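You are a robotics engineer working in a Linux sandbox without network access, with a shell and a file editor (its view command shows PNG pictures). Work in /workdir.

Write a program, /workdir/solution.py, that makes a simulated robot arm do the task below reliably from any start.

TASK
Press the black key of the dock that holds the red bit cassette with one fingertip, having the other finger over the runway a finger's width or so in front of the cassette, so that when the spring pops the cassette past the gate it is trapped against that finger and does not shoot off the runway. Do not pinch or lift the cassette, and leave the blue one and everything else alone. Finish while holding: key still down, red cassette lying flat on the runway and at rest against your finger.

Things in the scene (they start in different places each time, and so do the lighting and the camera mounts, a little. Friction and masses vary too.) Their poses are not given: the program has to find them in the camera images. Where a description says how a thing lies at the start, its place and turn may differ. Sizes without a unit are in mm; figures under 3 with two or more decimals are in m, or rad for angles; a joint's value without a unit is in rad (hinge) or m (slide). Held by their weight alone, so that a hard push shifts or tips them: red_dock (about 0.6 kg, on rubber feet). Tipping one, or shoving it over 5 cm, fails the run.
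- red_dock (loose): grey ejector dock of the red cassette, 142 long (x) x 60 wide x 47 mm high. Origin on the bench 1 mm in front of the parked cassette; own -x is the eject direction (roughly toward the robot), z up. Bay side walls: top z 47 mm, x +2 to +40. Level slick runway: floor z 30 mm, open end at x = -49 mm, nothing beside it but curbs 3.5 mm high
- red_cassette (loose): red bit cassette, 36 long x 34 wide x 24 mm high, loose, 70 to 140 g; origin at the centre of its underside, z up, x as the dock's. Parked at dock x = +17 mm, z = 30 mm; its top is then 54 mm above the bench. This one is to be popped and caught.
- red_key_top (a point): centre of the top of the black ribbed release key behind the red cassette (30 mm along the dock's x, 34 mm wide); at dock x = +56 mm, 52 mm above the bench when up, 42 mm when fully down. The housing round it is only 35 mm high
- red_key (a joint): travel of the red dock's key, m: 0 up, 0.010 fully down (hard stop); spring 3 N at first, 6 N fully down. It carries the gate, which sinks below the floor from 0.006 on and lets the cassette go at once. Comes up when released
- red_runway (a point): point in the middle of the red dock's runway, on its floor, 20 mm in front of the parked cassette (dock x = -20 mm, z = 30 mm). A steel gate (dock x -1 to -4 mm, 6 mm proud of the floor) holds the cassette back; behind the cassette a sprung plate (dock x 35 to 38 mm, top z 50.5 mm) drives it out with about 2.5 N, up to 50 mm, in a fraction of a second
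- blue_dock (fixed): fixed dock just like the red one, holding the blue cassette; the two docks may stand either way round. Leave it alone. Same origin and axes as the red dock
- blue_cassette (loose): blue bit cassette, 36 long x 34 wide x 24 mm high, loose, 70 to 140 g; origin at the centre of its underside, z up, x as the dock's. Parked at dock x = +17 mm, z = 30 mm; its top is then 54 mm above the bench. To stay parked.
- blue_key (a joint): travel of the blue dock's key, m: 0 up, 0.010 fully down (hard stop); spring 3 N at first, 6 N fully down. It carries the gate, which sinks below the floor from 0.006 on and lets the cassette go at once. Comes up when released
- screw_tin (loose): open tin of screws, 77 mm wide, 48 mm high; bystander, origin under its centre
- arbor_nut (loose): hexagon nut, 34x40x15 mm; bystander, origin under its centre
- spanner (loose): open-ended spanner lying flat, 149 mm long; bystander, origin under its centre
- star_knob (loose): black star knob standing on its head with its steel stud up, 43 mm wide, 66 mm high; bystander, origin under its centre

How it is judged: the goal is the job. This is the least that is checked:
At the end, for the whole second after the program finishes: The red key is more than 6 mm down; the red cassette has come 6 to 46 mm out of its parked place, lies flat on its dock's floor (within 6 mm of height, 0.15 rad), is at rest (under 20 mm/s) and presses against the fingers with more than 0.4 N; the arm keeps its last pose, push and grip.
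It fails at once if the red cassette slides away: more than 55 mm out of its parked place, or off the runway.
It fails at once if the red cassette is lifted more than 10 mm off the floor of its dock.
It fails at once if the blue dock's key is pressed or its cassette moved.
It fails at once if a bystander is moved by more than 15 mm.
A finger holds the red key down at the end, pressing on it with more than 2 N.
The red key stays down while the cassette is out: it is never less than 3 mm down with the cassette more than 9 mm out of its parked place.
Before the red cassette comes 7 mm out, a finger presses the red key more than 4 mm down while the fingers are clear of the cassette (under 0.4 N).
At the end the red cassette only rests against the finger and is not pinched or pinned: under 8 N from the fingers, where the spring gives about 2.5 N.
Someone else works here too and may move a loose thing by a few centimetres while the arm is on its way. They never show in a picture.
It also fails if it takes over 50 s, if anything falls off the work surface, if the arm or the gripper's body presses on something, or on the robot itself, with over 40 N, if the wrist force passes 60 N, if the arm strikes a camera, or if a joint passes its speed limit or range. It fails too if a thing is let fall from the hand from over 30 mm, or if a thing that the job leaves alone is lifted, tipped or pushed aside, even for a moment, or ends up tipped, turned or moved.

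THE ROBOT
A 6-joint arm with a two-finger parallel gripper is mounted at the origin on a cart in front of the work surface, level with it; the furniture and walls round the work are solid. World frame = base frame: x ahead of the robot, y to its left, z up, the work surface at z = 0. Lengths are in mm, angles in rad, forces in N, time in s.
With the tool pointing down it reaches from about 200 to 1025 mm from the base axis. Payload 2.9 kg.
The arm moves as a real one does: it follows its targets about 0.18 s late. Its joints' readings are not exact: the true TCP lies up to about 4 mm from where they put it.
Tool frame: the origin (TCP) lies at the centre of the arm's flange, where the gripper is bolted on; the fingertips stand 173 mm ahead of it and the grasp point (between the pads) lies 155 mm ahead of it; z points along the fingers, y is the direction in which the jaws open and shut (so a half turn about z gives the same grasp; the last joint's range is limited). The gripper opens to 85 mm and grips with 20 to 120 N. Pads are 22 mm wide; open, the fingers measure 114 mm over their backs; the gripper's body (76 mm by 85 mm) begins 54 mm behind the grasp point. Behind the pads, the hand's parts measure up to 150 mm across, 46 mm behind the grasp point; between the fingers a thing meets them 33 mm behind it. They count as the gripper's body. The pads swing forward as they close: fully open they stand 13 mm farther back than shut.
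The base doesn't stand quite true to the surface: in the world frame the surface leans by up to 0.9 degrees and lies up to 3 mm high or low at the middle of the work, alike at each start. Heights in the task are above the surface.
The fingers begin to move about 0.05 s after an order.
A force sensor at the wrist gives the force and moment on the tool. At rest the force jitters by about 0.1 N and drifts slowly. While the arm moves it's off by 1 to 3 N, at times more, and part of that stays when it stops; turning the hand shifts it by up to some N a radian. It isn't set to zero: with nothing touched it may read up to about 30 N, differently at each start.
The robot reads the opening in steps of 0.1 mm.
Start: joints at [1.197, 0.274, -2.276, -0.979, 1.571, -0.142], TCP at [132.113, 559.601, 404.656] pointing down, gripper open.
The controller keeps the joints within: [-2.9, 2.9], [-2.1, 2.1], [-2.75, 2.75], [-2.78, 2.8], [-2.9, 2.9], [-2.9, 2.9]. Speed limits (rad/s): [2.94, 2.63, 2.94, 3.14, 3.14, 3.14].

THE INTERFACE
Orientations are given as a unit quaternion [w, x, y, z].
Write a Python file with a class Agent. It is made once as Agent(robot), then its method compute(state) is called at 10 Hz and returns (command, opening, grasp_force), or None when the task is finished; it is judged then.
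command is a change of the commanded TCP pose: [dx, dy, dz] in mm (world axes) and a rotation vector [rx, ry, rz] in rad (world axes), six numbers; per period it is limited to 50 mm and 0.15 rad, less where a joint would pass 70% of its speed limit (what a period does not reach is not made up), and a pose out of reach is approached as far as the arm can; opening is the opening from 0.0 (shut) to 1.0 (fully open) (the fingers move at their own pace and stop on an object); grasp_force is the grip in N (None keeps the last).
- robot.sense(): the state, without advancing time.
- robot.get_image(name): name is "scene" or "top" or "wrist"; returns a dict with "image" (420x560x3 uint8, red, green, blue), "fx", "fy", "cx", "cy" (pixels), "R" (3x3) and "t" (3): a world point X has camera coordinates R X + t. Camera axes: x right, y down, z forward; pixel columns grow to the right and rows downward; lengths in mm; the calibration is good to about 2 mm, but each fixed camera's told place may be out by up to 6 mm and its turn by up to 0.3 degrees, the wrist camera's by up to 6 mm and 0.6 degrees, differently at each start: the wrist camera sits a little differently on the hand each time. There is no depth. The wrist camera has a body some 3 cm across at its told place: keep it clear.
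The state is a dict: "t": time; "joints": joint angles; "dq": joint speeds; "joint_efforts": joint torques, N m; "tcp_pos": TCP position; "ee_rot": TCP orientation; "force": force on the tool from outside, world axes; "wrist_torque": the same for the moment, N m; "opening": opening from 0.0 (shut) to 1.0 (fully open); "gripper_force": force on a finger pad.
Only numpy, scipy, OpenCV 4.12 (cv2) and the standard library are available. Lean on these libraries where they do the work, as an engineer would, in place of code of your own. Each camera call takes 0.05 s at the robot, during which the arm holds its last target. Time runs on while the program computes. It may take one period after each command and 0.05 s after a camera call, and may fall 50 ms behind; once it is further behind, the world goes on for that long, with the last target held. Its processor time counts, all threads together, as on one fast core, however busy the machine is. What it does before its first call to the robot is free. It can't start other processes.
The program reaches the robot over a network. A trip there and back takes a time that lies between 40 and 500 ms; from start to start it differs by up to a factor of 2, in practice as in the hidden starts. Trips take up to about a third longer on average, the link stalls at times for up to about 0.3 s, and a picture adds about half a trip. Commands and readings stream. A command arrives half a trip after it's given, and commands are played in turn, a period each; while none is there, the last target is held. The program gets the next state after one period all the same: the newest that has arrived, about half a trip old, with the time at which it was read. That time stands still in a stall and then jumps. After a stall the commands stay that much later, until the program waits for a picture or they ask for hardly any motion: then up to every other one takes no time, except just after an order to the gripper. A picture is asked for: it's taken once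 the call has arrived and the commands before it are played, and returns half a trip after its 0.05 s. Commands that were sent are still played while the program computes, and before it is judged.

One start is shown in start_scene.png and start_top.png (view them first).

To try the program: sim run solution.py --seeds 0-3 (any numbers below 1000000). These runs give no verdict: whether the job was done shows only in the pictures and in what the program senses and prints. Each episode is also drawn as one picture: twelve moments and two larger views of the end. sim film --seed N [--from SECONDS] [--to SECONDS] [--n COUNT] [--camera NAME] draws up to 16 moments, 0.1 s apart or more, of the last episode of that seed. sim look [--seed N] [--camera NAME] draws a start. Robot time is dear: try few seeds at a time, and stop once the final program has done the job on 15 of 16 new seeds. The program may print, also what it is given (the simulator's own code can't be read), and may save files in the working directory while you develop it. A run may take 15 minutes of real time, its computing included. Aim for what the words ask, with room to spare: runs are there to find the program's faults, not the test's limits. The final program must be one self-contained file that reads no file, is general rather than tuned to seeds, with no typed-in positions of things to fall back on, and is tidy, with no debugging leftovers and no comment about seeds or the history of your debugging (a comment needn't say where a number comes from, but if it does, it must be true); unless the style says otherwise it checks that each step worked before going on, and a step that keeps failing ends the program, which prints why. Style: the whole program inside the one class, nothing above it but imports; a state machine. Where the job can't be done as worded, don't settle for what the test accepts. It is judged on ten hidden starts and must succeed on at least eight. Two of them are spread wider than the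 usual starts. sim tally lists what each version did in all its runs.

View /workdir/start_scene.png

View /workdir/start_top.png

```bash
cd /workdir; ls -la; sim --help; sim run --help; sim look --help; sim film --help; nproc; python3 -V
```

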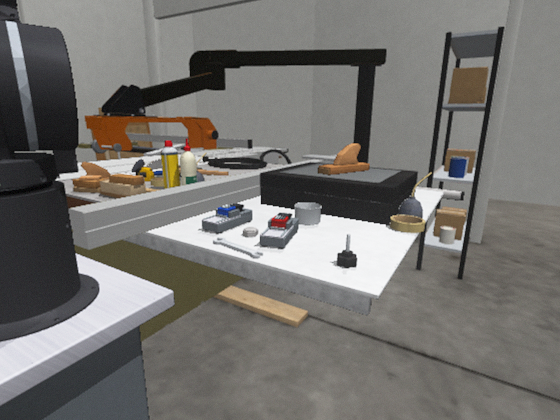

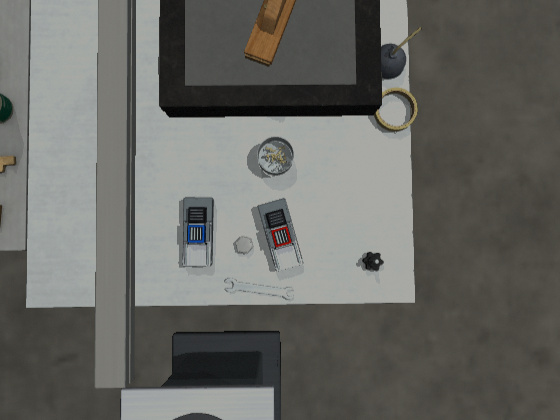

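```text
total 644
drwxr-xr-x  3 agent agent   4096 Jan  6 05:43 .
drwxr-xr-x 23 root  root    4096 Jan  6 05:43 ..
drwxr-xr-x  2 agent agent   4096 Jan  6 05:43 pics
-rw-r--r--  1 agent agent 381061 Jan  1  1970 start_scene.png
-rw-r--r--  1 agent agent 259032 Jan  1  1970 start_top.png
usage: sim [-h] {run,look,film,tally} ...

positional arguments:
  {run,look,film,tally}

options:
  -h, --help            show this help message and exit
usage: sim run [-h] [--seeds SEEDS] [--film] program

positional arguments:
  program

options:
  -h, --help     show this help message and exit
  --seeds SEEDS
  --film
usage: sim look [-h] [--seed SEED] [--camera CAMERA]

options:
  -h, --help       show this help message and exit
  --seed SEED
  --camera CAMERA
usage: sim film [-h] [--seed SEED] [--from START] [--to STOP] [--n N]
                [--camera CAMERA]

options:
  -h, --help       show this help message and exit
  --seed SEED
  --from START
  --to STOP
  --n N
  --camera CAMERA
4
Python 3.13.15
```

```bash
cd /workdir; for s in 0 1 2 3 4 5; do sim look --seed $s --camera top; done; sim look --seed 0 --camera wrist; ls pics; sim tally
```

```text
picture: /workdir/pics/look_1.png
picture: /workdir/pics/look_2.png
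picture: /workdir/pics/look_3.png
picture: /workdir/pics/look_4.png
picture: /workdir/pics/look_5.png
picture: /workdir/pics/look_6.png
picture: /workdir/pics/look_7.png
look_1.png
look_2.png
look_3.png
look_4.png
look_5.png
look_6.png
look_7.png
no runs yet
```

```bash
cd /workdir; python3 -c "
import cv2,numpy as np
im=[cv2.imread(f'pics/look_{i}.png') for i in range(1,8)]
print([i.shape for i in im])
cv2.imwrite('m.png',np.vstack([np.hstack(im[:3]),np.hstack(im[3:6])]))
"
```

View /workdir/m.png

View /workdir/pics/look_7.png

```text
[(420, 560, 3), (420, 560, 3), (420, 560, 3), (420, 560, 3), (420, 560, 3), (420, 560, 3), (420, 560, 3)]
```

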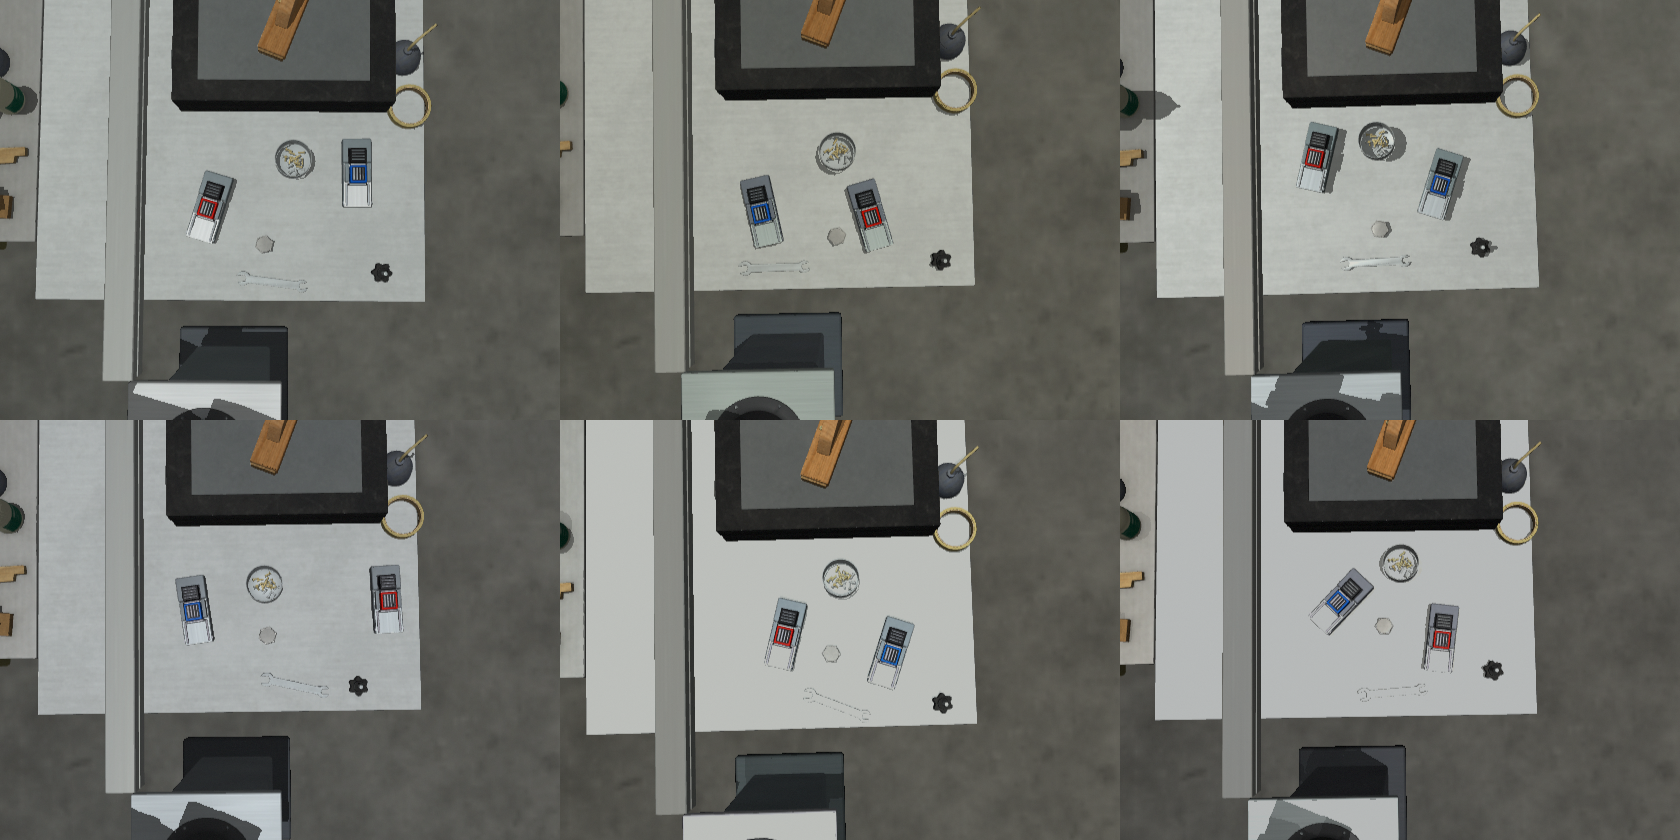

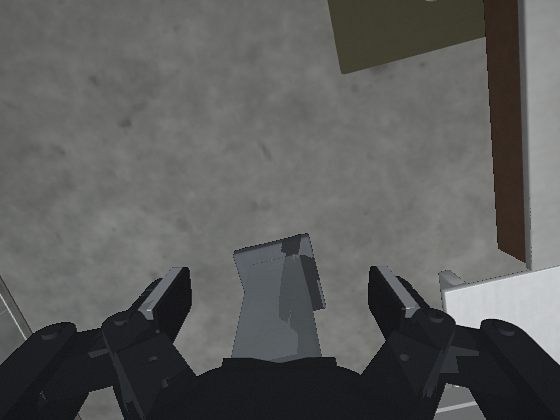

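```bash
cd /workdir; mkdir -p data; cat > probe.py <<'E'
import numpy as np, pickle, time
class Agent:
    def __init__(s, robot): s.r=robot
    def compute(s, st):
        d={n:s.r.get_image(n) for n in ("top","scene","wrist")}
        d['st']=st
        np.set_printoptions(precision=3,suppress=True)
        for n in ("top","scene","wrist"):
            c=d[n]; R=np.array(c['R']); print(n,list(c.keys()),c['fx'],c['fy'],c['cx'],c['cy'],-R.T@c['t'],R)
        print(st, s.r.sense()['t'])
        pickle.dump(d,open('/workdir/data/p_%d.pkl'%int(abs(d['top']['t'][0])*1000),'wb'))
        return None
E
sim run probe.py --seeds 0-2; ls data pics
```

```text
seed 0: ran (2.49 s)
  peaks (forces smoothed over 0.04 s; joint_speed as a share of its limit): {'wrist_N': 0.03, 'joint_speed': 0.0}
  printed:
    top ['image', 'fx', 'fy', 'cx', 'cy', 'R', 't'] 651.2542081899666 651.2542081899666 283.5030930077062 208.20898054532486 [ 442.841 -159.202 1377.09 ] [[ 0.003 -1.     0.002]
     [-0.999 -0.003 -0.054]
     [ 0.054 -0.002 -0.999]]
    scene ['image', 'fx', 'fy', 'cx', 'cy', 'R', 't'] 331.5377637158885 331.5377637158885 285.08813219013217 207.03723038876356 [-200.416 -600.111  293.047] [[ 0.498 -0.867 -0.035]
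     [-0.257 -0.108 -0.96 ]
     [ 0.829  0.487 -0.276]]
    wrist ['image', 'fx', 'fy', 'cx', 'cy', 'R', 't'] 294.2777504210777 294.2777504210777 282.41092063724835 212.45220874763766 [150.546 623.446 372.388] [[ 0.973 -0.229  0.   ]
     [-0.221 -0.938  0.267]
     [-0.061 -0.26  -0.964]]
    {'t': 0.0, 'joints': array([ 1.197,  0.274, -2.276, -0.978,  1.571, -0.142]), 'dq': array([ 0.001, -0.001, -0.002, -0.001, -0.002, -0.   ]), 'joint_efforts': array([ -0.337, -49.682,  27.716,  -8.631,  -0.019,   0.023]), 'tcp_pos': array([132.058, 559.45 , 404.206]), 'ee_rot': array([ 0.   ,  0.784,  0.621, -0.001]), 'force': array([ 2.355,  4.413, -7.385]), 'wrist_torque': array([ 0.116, -0.143, -0.048]), 'gripper_force': 0.0, 'opening': 0.9998477751756438} 1.075
seed 1: ran (2.3 s)
  peaks (forces smoothed over 0.04 s; joint_speed as a share of its limit): {'wrist_N': 0.03, 'joint_speed': 0.0}
  printed:
    top ['image', 'fx', 'fy', 'cx', 'cy', 'R', 't'] 651.2542081899666 651.2542081899666 283.5030930077062 208.20898054532486 [ 442.577 -169.894 1372.613] [[-0.019 -1.     0.006]
     [-0.999  0.019 -0.03 ]
     [ 0.03  -0.007 -1.   ]]
    scene ['image', 'fx', 'fy', 'cx', 'cy', 'R', 't'] 331.5377637158885 331.5377637158885 285.08813219013217 207.03723038876356 [-184.221 -581.725  295.563] [[ 0.504 -0.864 -0.008]
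     [-0.245 -0.134 -0.96 ]
     [ 0.828  0.486 -0.279]]
    wrist ['image', 'fx', 'fy', 'cx', 'cy', 'R', 't'] 294.2777504210777 294.2777504210777 282.41092063724835 212.45220874763766 [150.54  623.448 372.389] [[ 0.973 -0.229  0.   ]
     [-0.221 -0.938  0.267]
     [-0.061 -0.26  -0.964]]
    {'t': 0.0, 'joints': array([ 1.197,  0.274, -2.276, -0.978,  1.571, -0.142]), 'dq': array([-0.   ,  0.   , -0.002,  0.   ,  0.002,  0.002]), 'joint_efforts': array([ -0.325, -49.758,  27.745,  -8.622,   0.045,   0.054]), 'tcp_pos': array([132.046, 559.447, 404.191]), 'ee_rot': array([ 0.   ,  0.784,  0.621, -0.001]), 'force': array([ 0.626, -4.287, -1.906]), 'wrist_torque': array([-0.041,  0.019, -0.042]), 'gripper_force': 0.0, 'opening': 0.9998477751756438} 0.9083
seed 2: ran (2.09 s)
  peaks (forces smoothed over 0.04 s; joint_speed as a share of its limit): {'wrist_N': 0.03, 'joint_speed': 0.0}
  printed:
    top ['image', 'fx', 'fy', 'cx', 'cy', 'R', 't'] 651.2542081899666 651.2542081899666 283.5030930077062 208.20898054532486 [ 429.107 -177.406 1401.607] [[-0.029 -1.    -0.004]
     [-0.998  0.03  -0.052]
     [ 0.052  0.002 -0.999]]
    scene ['image', 'fx', 'fy', 'cx', 'cy', 'R', 't'] 331.5377637158885 331.5377637158885 285.08813219013217 207.03723038876356 [-205.004 -600.407  301.68 ] [[ 0.502 -0.865 -0.002]
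     [-0.25  -0.143 -0.958]
     [ 0.828  0.481 -0.288]]
    wrist ['image', 'fx', 'fy', 'cx', 'cy', 'R', 't'] 294.2777504210777 294.2777504210777 282.41092063724835 212.45220874763766 [150.537 623.444 372.393] [[ 0.973 -0.229  0.   ]
     [-0.221 -0.938  0.267]
     [-0.061 -0.26  -0.964]]
    {'t': 0.0, 'joints': array([ 1.197,  0.274, -2.276, -0.978,  1.571, -0.142]), 'dq': array([-0.001, -0.001,  0.001,  0.001,  0.001, -0.002]), 'joint_efforts': array([ -0.337, -49.809,  27.714,  -8.632,  -0.014,  -0.042]), 'tcp_pos': array([132.036, 559.452, 404.192]), 'ee_rot': array([ 0.   ,  0.784,  0.621, -0.001]), 'force': array([-0.177, -1.568, -6.359]), 'wrist_torque': array([ 0.045,  0.092, -0.023]), 'gripper_force': 0.0, 'opening': 0.9998477751756438} 0.725
3 run
data:
p_159127.pkl
p_163081.pkl
p_170140.pkl

pics:
look_1.png
look_2.png
look_3.png
look_4.png
look_5.png
look_6.png
look_7.png
```

```bash
cd /workdir; python3 -c "
import cv2,numpy as np
P=[(208,208),(311,217),(196,159),(388,180),(226,213),(321,220)]
o=[]
for i,(x,y) in enumerate(P):
    im=cv2.imread(f'pics/look_{i+1}.png')
    o.append(cv2.resize(im[y-45:y+45,x-35:x+35],None,fx=4,fy=4,interpolation=cv2.INTER_NEAREST))
cv2.imwrite('m.png',np.hstack(o))
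"
cat > explore.py <<'E'
import numpy as np, pickle, cv2
from scipy.spatial.transform import Rotation as Rot
class Agent:
    def __init__(s, robot): s.r=robot; s.g=s.run(); s.op=1.0; s.log=[]
    def compute(s, st):
        s.st=st
        try: c=next(s.g)
        except StopIteration: return None
        return c,s.op,None
    def R(s):
        q=s.st['ee_rot']; return Rot.from_quat([q[1],q[2],q[3],q[0]])
    def hit(s,c,uv,z):
        R=np.array(c['R']);o=-R.T@c['t'];d=R.T@[(uv[0]-c['cx'])/c['fx'],(uv[1]-c['cy'])/c['fy'],1];return o+d*(z-o[2])/d[2]
    def wait(s,n):
        for _ in range(n): yield np.zeros(6)
    def move(s,p,n):
        d=p-s.st['tcp_pos']
        w=np.sin(np.pi*(np.arange(n)+.5)/n);w/=w.sum()
        for k in w: yield np.r_[d*k,0,0,0]
        yield from s.wait(10)
    def snap(s,tag):
        c=s.r.get_image('wrist'); c['st']=s.r.sense(); c['tag']=tag; s.log.append(c); print(tag,c['st']['t'],c['st']['tcp_pos'],c['st']['joints'],c['st']['opening'],c['st']['force'])
    def run(s):
        np.set_printoptions(precision=2,suppress=True)
        c=s.r.get_image('top'); top=c
        im=c['image'].astype(float)
        m=((im[...,0]>2*im[...,1])&(im[...,0]>2*im[...,2])&(im[...,0]>70)&(im[...,1]<1.4*im[...,2]+5)).astype('u1')
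        m=cv2.morphologyEx(m,cv2.MORPH_CLOSE,np.ones((7,7)))
        n,l,stt,ce=cv2.connectedComponentsWithStats(m); k=1+np.argmax(stt[1:,4]); C=s.hit(c,ce[k],54)
        v,u=np.nonzero(im.max(2)<60); k2=np.hypot(u-ce[k][0],v-ce[k][1]); k2=(k2>11)&(k2<28)
        K=s.hit(c,(u[k2].mean(),v[k2].mean()),52); yaw=np.arctan2(*(K-C)[1::-1]); print(C,K,yaw)
        ex=np.array([np.cos(yaw),np.sin(yaw),0]);ey=np.array([-ex[1],ex[0],0])
        p0=s.st['tcp_pos'].copy(); p1=C+ey*50; p1[2]=370
        ty=s.R().as_matrix()[:,1]; h0=np.arctan2(ty[1],ty[0]); dh=yaw-np.pi-h0
        a=np.array([np.hypot(*p0[:2]),np.arctan2(p0[1],p0[0]),p0[2],0]);b=np.array([np.hypot(*p1[:2]),np.arctan2(p1[1],p1[0]),p1[2],dh])
        u=(1-np.cos(np.linspace(0,np.pi,38)))/2
        q=a+np.outer(u,b-a); P=np.c_[q[:,0]*np.cos(q[:,1]),q[:,0]*np.sin(q[:,1]),q[:,2],0*u,0*u,q[:,3]]
        for d in np.diff(P,axis=0): yield d
        yield from s.wait(10); print(p1)
        s.snap('high')
        p=C+ey*40; p[2]=290
        yield from s.move(p,10); s.snap('mid')
        p=C.copy(); p[2]=260
        yield from s.move(p,10); s.snap('low')
        s.op=70/85
        yield from s.wait(12); s.snap('low70')
        pickle.dump((top,s.log),open('/workdir/data/e_%d.pkl'%int(abs(top['t'][0])*1000),'wb'))
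E
sim run explore.py --seeds 0-2; ls data pics
```

View /workdir/m.png

```text
seed 0: ran (13.26 s)
  peaks (forces smoothed over 0.04 s; joint_speed as a share of its limit): {'wrist_N': 0.47, 'joint_speed': 0.29}
  printed:
    [513.47  -6.37  54.  ] [542.29 -22.36  52.  ] -0.5064017178073207
    [537.72  37.35 370.  ]
    high 5.4 [537.78  37.51 370.44] [-0.08  0.31 -2.4  -1.14  1.57  2.  ] 0.9998477751756438 [-1.02 -4.89 -7.55]
    mid 7.8 [532.95  28.53 289.68] [-0.1   0.57 -2.46 -1.46  1.57  1.98] 0.9998477751756438 [-0.77 -4.66 -7.47]
    low 10.225 [513.3   -6.63 259.11] [-0.17  0.68 -2.52 -1.63  1.57  1.91] 0.9998477751756438 [-1.23 -4.7  -7.2 ]
    low70 11.85 [513.27  -6.66 258.82] [-0.17  0.68 -2.52 -1.63  1.57  1.91] 0.8237587822014051 [-0.81 -5.08 -7.2 ]
seed 1: ran (12.92 s)
  peaks (forces smoothed over 0.04 s; joint_speed as a share of its limit): {'wrist_N': 0.78, 'joint_speed': 0.26}
  printed:
    [ 462.6  -234.61   54.  ] [ 490.5  -220.68   52.  ] 0.4631123170292863
    [ 440.26 -189.88  370.  ]
    high 5.2917 [ 440.33 -189.74  370.47] [-0.58  0.23 -2.56 -1.21  1.57  0.53] 0.9998477751756438 [-4.82 -0.6  -1.92]
    mid 7.6417 [ 444.65 -198.88  289.99] [-0.59  0.56 -2.59 -1.58  1.57  0.52] 0.9998477751756438 [-4.66 -0.84 -1.79]
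    low 9.975 [ 462.67 -234.48  259.54] [-0.63  0.67 -2.51 -1.61  1.57  0.48] 0.9998477751756438 [-4.8  -0.63 -2.07]
    low70 11.525 [ 462.45 -234.88  259.52] [-0.63  0.67 -2.51 -1.61  1.57  0.48] 0.8237587822014051 [-4.71 -0.67 -1.91]
seed 2: ran (12.67 s)
  peaks (forces smoothed over 0.04 s; joint_speed as a share of its limit): {'wrist_N': 0.75, 'joint_speed': 0.31}
  printed:
    [609.31   9.38  54.  ] [627.85 -10.92  52.  ] -0.8306516594727418
    [646.23  43.1  370.  ]
    high 5.1583 [646.32  43.26 370.54] [-0.06  0.46 -2.11 -1.    1.57  2.3 ] 0.9998477751756438 [-1.79  0.11 -6.06]
    mid 7.45 [638.83  36.34 289.45] [-0.07  0.64 -2.17 -1.23  1.57  2.29] 0.9998477751756438 [-2.15 -0.01 -6.31]
    low 9.8083 [609.29   9.51 259.63] [-0.12  0.7  -2.25 -1.38  1.57  2.24] 0.9998477751756438 [-1.75 -0.1  -6.46]
    low70 11.2917 [609.19   8.96 258.69] [-0.12  0.7  -2.25 -1.38  1.57  2.24] 0.8237587822014051 [-1.81 -0.19 -6.37]
seed 0 drawn, picture: /workdir/pics/film_6_0.png
seed 1 drawn, picture: /workdir/pics/film_6_1.png
seed 2 drawn, picture: /workdir/pics/film_6_2.png
3 run
data:
e_159127.pkl
e_163081.pkl
e_170140.pkl
p_159127.pkl
p_163081.pkl
p_170140.pkl

pics:
film_6_0.png
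film_6_1.png
film_6_2.png
look_1.png
look_2.png
look_3.png
look_4.png
look_5.png
look_6.png
look_7.png
```

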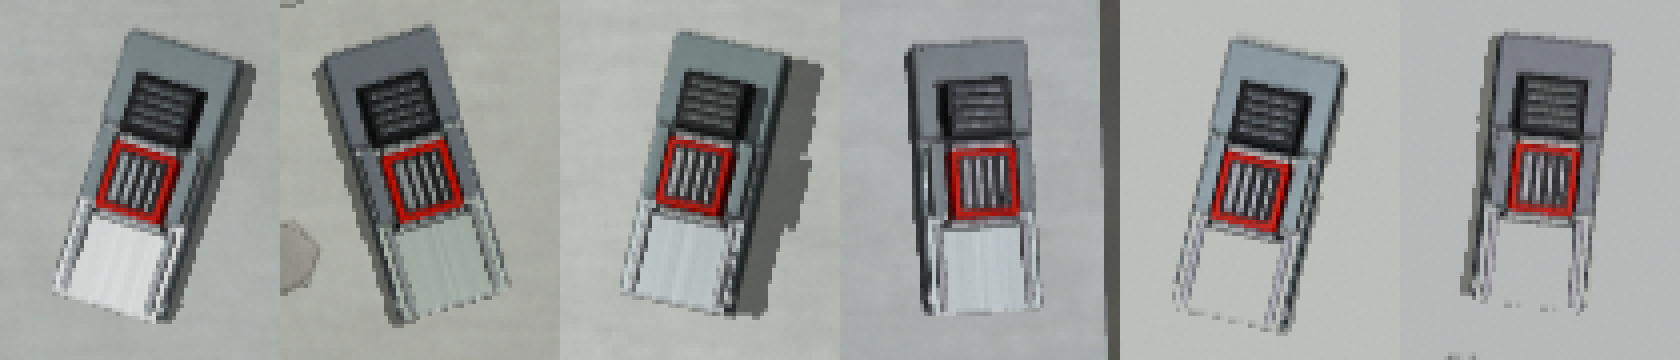

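```bash
cd /workdir; python3 -c "
import cv2,numpy as np,pickle,glob
rows=[]
for f in sorted(glob.glob('data/e_*')):
    t,l=pickle.load(open(f,'rb'))
    rows.append(np.hstack([c['image'][...,::-1] for c in l]))
cv2.imwrite('m.png',np.vstack(rows))
cv2.imwrite('m2.png',cv2.resize(l[3]['image'][100:400,100:460,::-1],None,fx=4,fy=4,interpolation=cv2.INTER_CUBIC))
"
```

View /workdir/m.png

View /workdir/m2.png

View /workdir/pics/film_6_0.png

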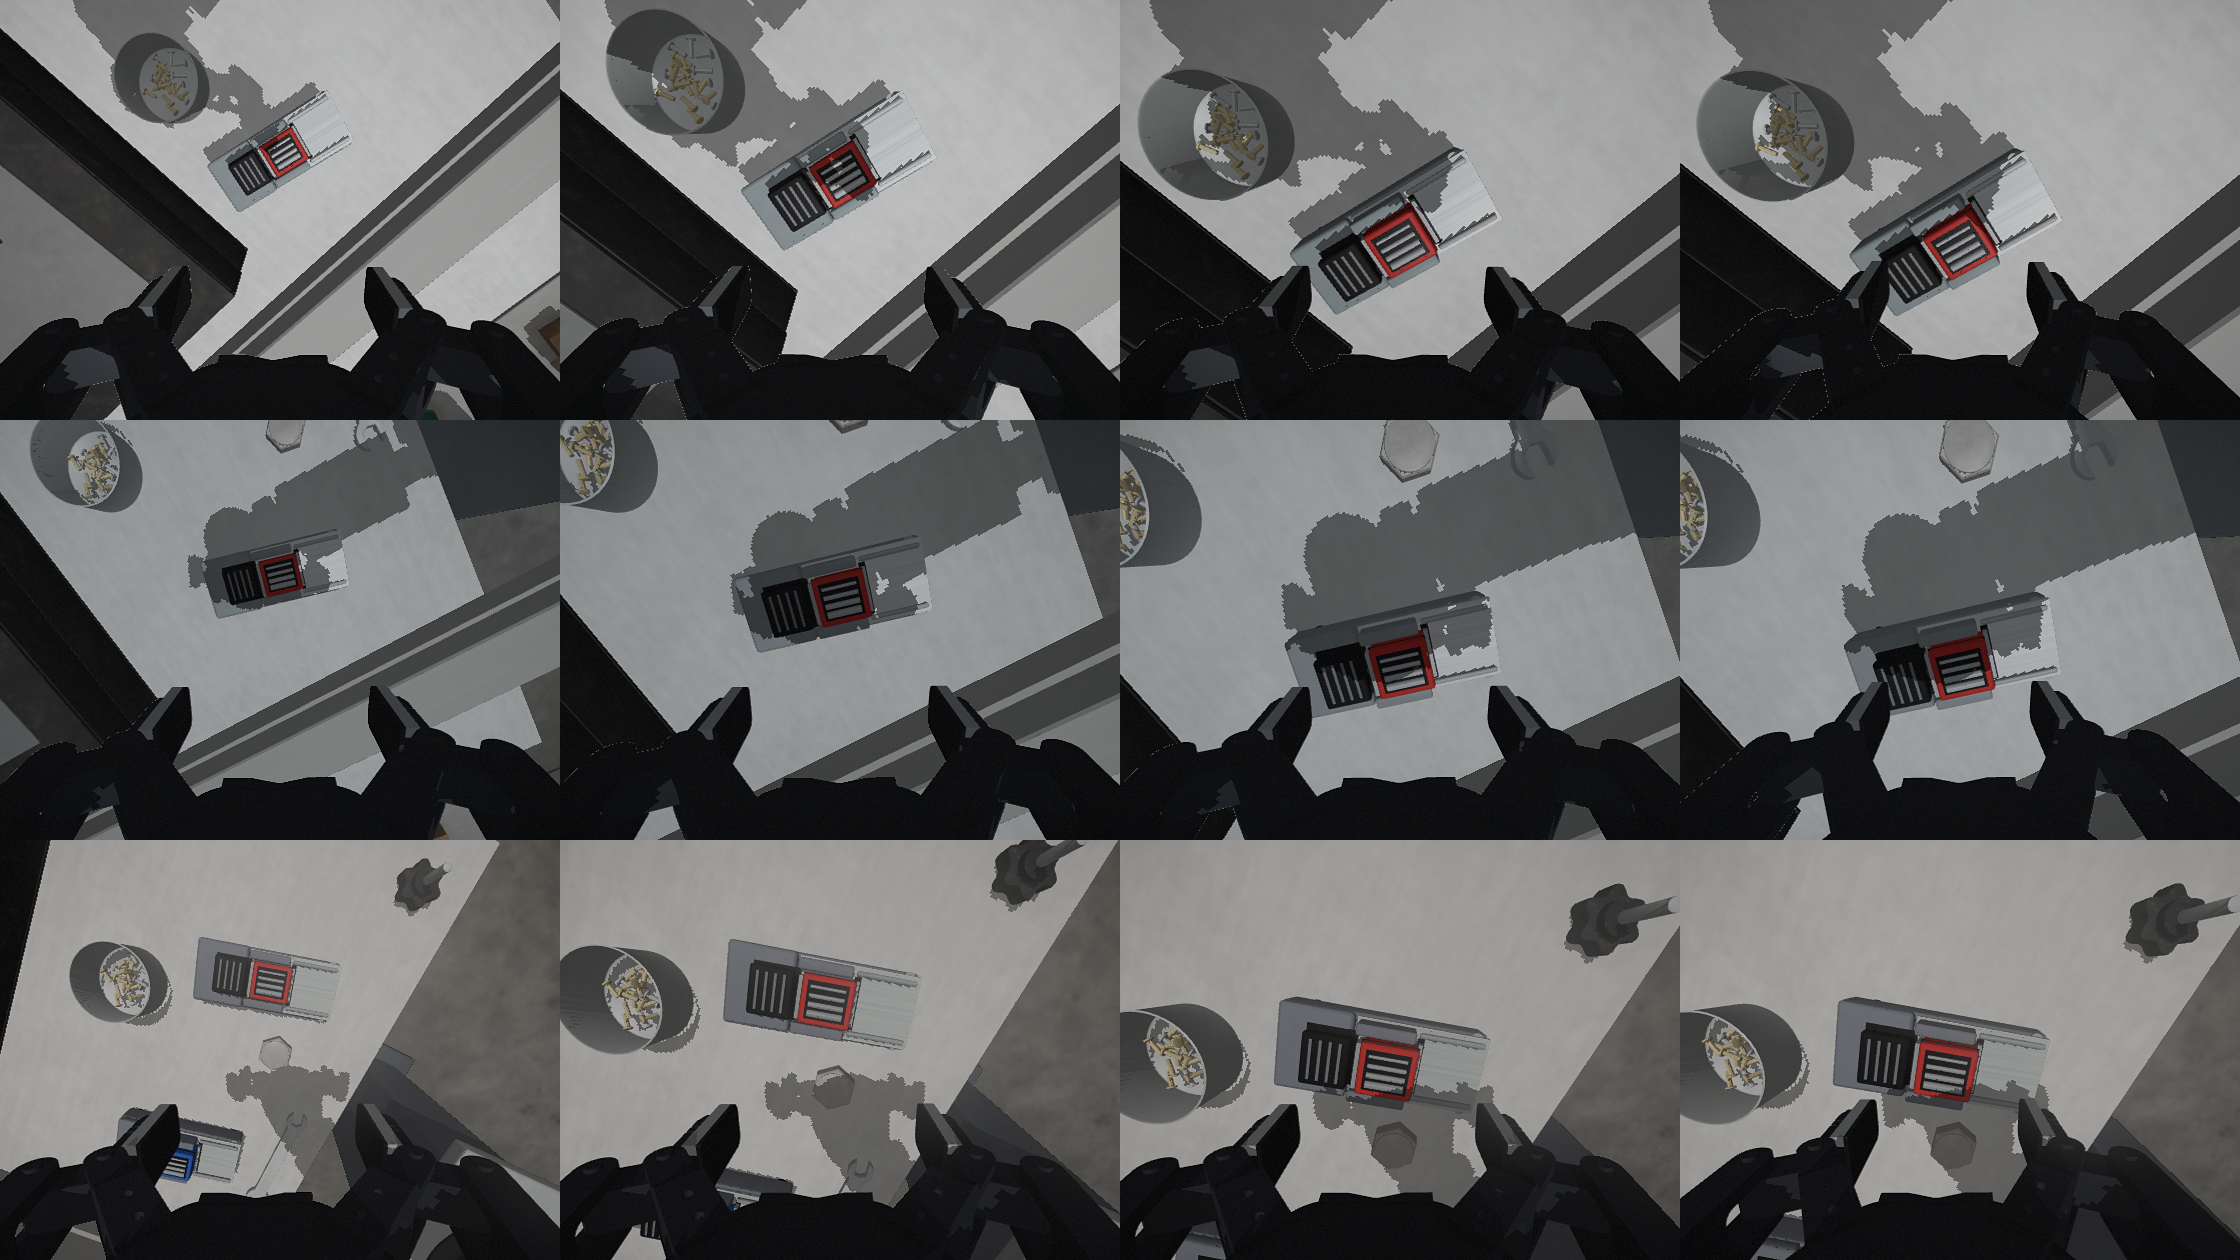

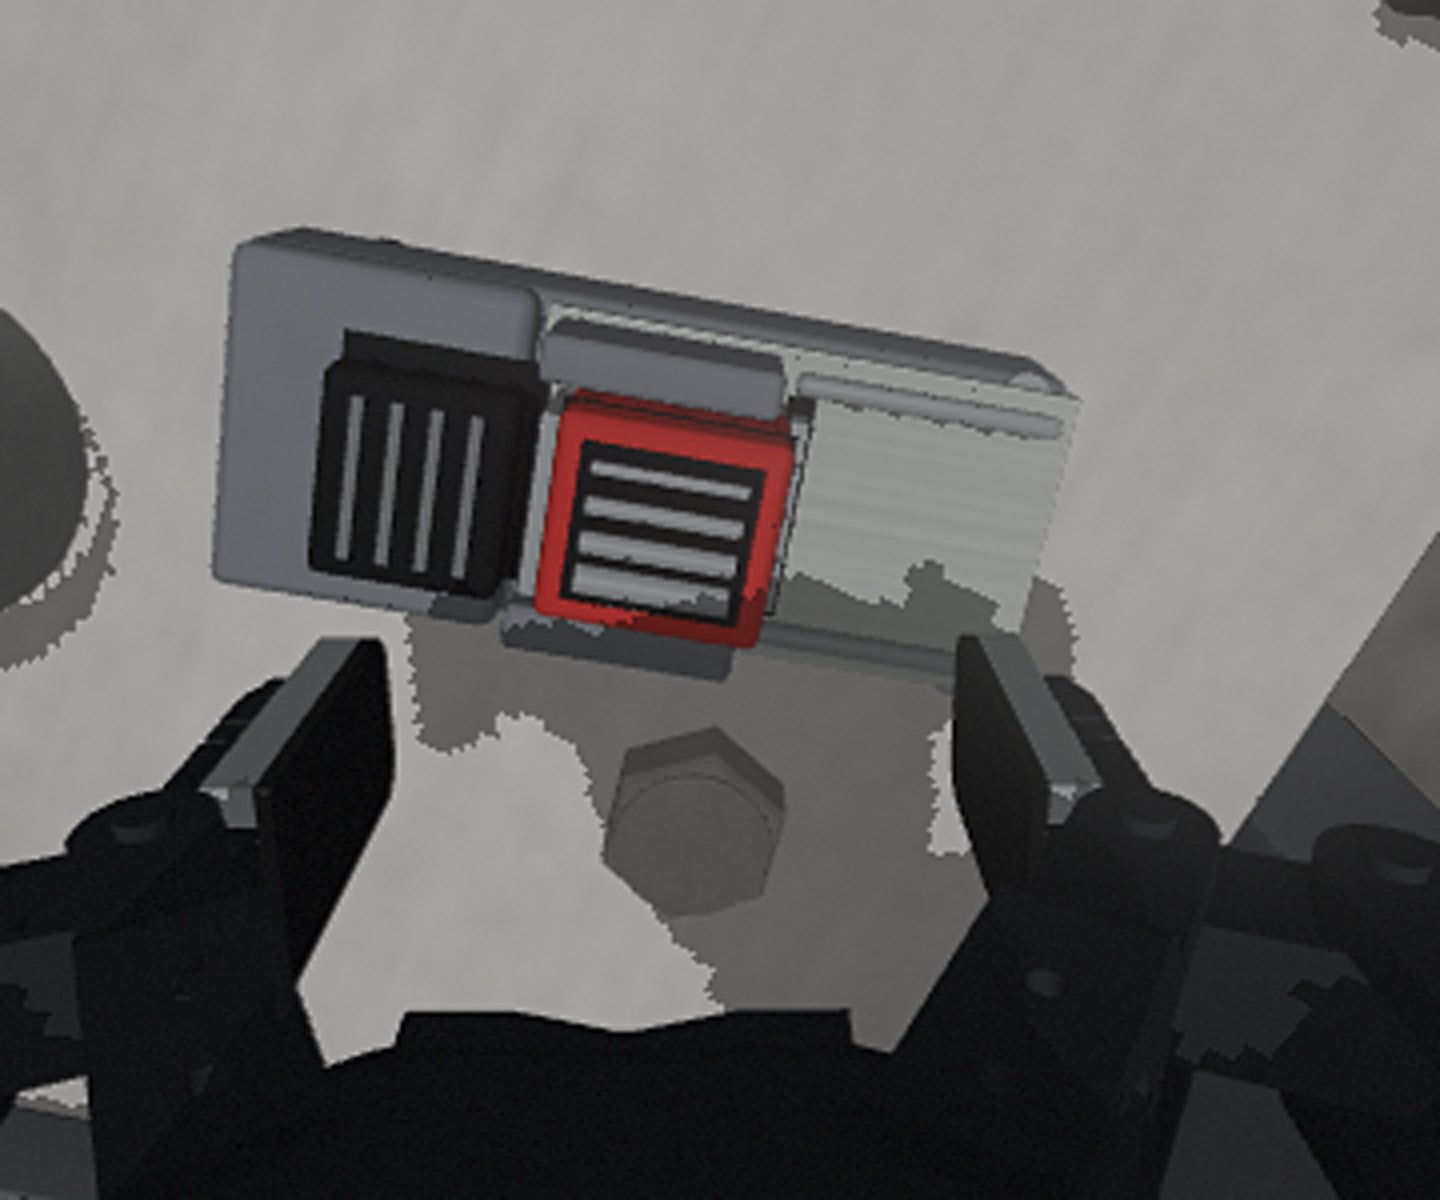

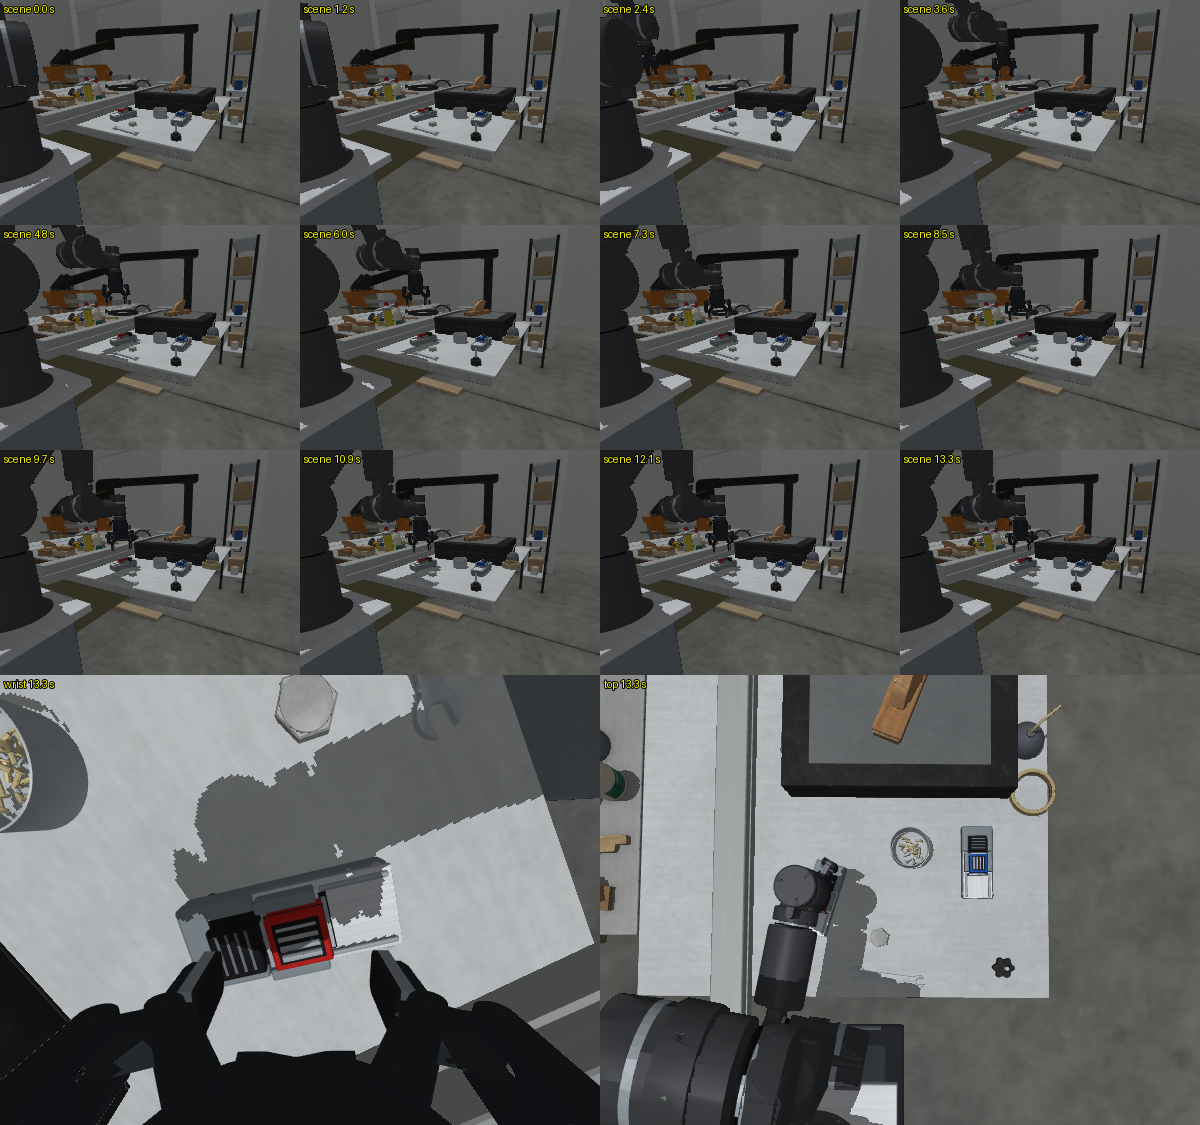

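```bash
cd /workdir; cat > t1.py <<'E'
import cv2,numpy as np,pickle,glob
from scipy.spatial.transform import Rotation as Rot
np.set_printoptions(precision=2,suppress=True,linewidth=200)
rows=[]
for f in sorted(glob.glob('data/p_*')):
    d=pickle.load(open(f,'rb')); c=d['wrist']; st=d['st']
    t,l=pickle.load(open(f.replace('p_','e_'),'rb'))
    q=st['ee_rot'];R=Rot.from_quat([*q[1:],q[0]]).as_matrix()
    print(R.T@(-c['R'].T@c['t']-st['tcp_pos']), c['R']@R)
    im=cv2.resize(c['image'][240:360,120:440,::-1],None,fx=3,fy=3,interpolation=cv2.INTER_NEAREST)
    mx=np.maximum(c['image'],l[0]['image'])
    im2=cv2.resize(mx[240:360,120:440,::-1],None,fx=3,fy=3,interpolation=cv2.INTER_NEAREST)
    for x in (11,-11):
      for y in (-42.5,42.5):
        for z in (160,122.5):
          X=c['R']@(st['tcp_pos']+R@[x,y,z])+c['t'];u=X[:2]/X[2]*c['fx']+[c['cx'],c['cy']]
          cv2.circle(im,tuple(((u-[120,240]+.5)*3).astype(int)),2,(0,0,255),-1)
    print(c['image'][285,170:200,1],c['image'][285,352:385,1])
    rows.append(np.hstack([im,im2]))
cv2.imwrite('m.png',np.vstack(rows))
E
python3 t1.py
```

View /workdir/m.png

```text
[66.57  3.31 31.72] [[ 0.    1.   -0.  ]
 [-0.96  0.   -0.27]
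 [-0.27  0.    0.96]]
[ 29  29  18  10  17  18  20  17  14  16  18  16  17  19  18  17  17  14  18  14  37 125 118 117 118 117 117 116 116 116] [119 119 120 120 122 121 122 123 125 124 126 129 131   7  16  19  21  19  19  16  19  20  20  19  20  18  20  17  27  30  28  32  86]
[66.57  3.3  31.74] [[ 0.    1.   -0.  ]
 [-0.96  0.   -0.27]
 [-0.27  0.    0.96]]
[ 22  26  28  28  23  22  19  22  22  23  24  22  23  24  23  25  25  26  23  20  39 118 112 109 109 109 110 109 107 108] [114 115 114 116 117 118 118 119 121 120 121 121 120 121 120 124  10  24  21  19  20  17  23  21  20  22  23  23  25  23  25  25  23]
[66.58  3.3  31.72] [[ 0.    1.   -0.  ]
 [-0.96  0.   -0.27]
 [-0.27  0.    0.96]]
[ 22  23  22  25  22  23  24  21  18  40 140 130 127 123 118 118 120 122 123 126 127 127 125 123 124 124 123 124 123 121] [128 131 132 132  33  39  41  42  39  39  41  41  40  40  42  39  40  41  40  42  42  44  41  44  72 104 101 101 101 100 102  99 100]
```

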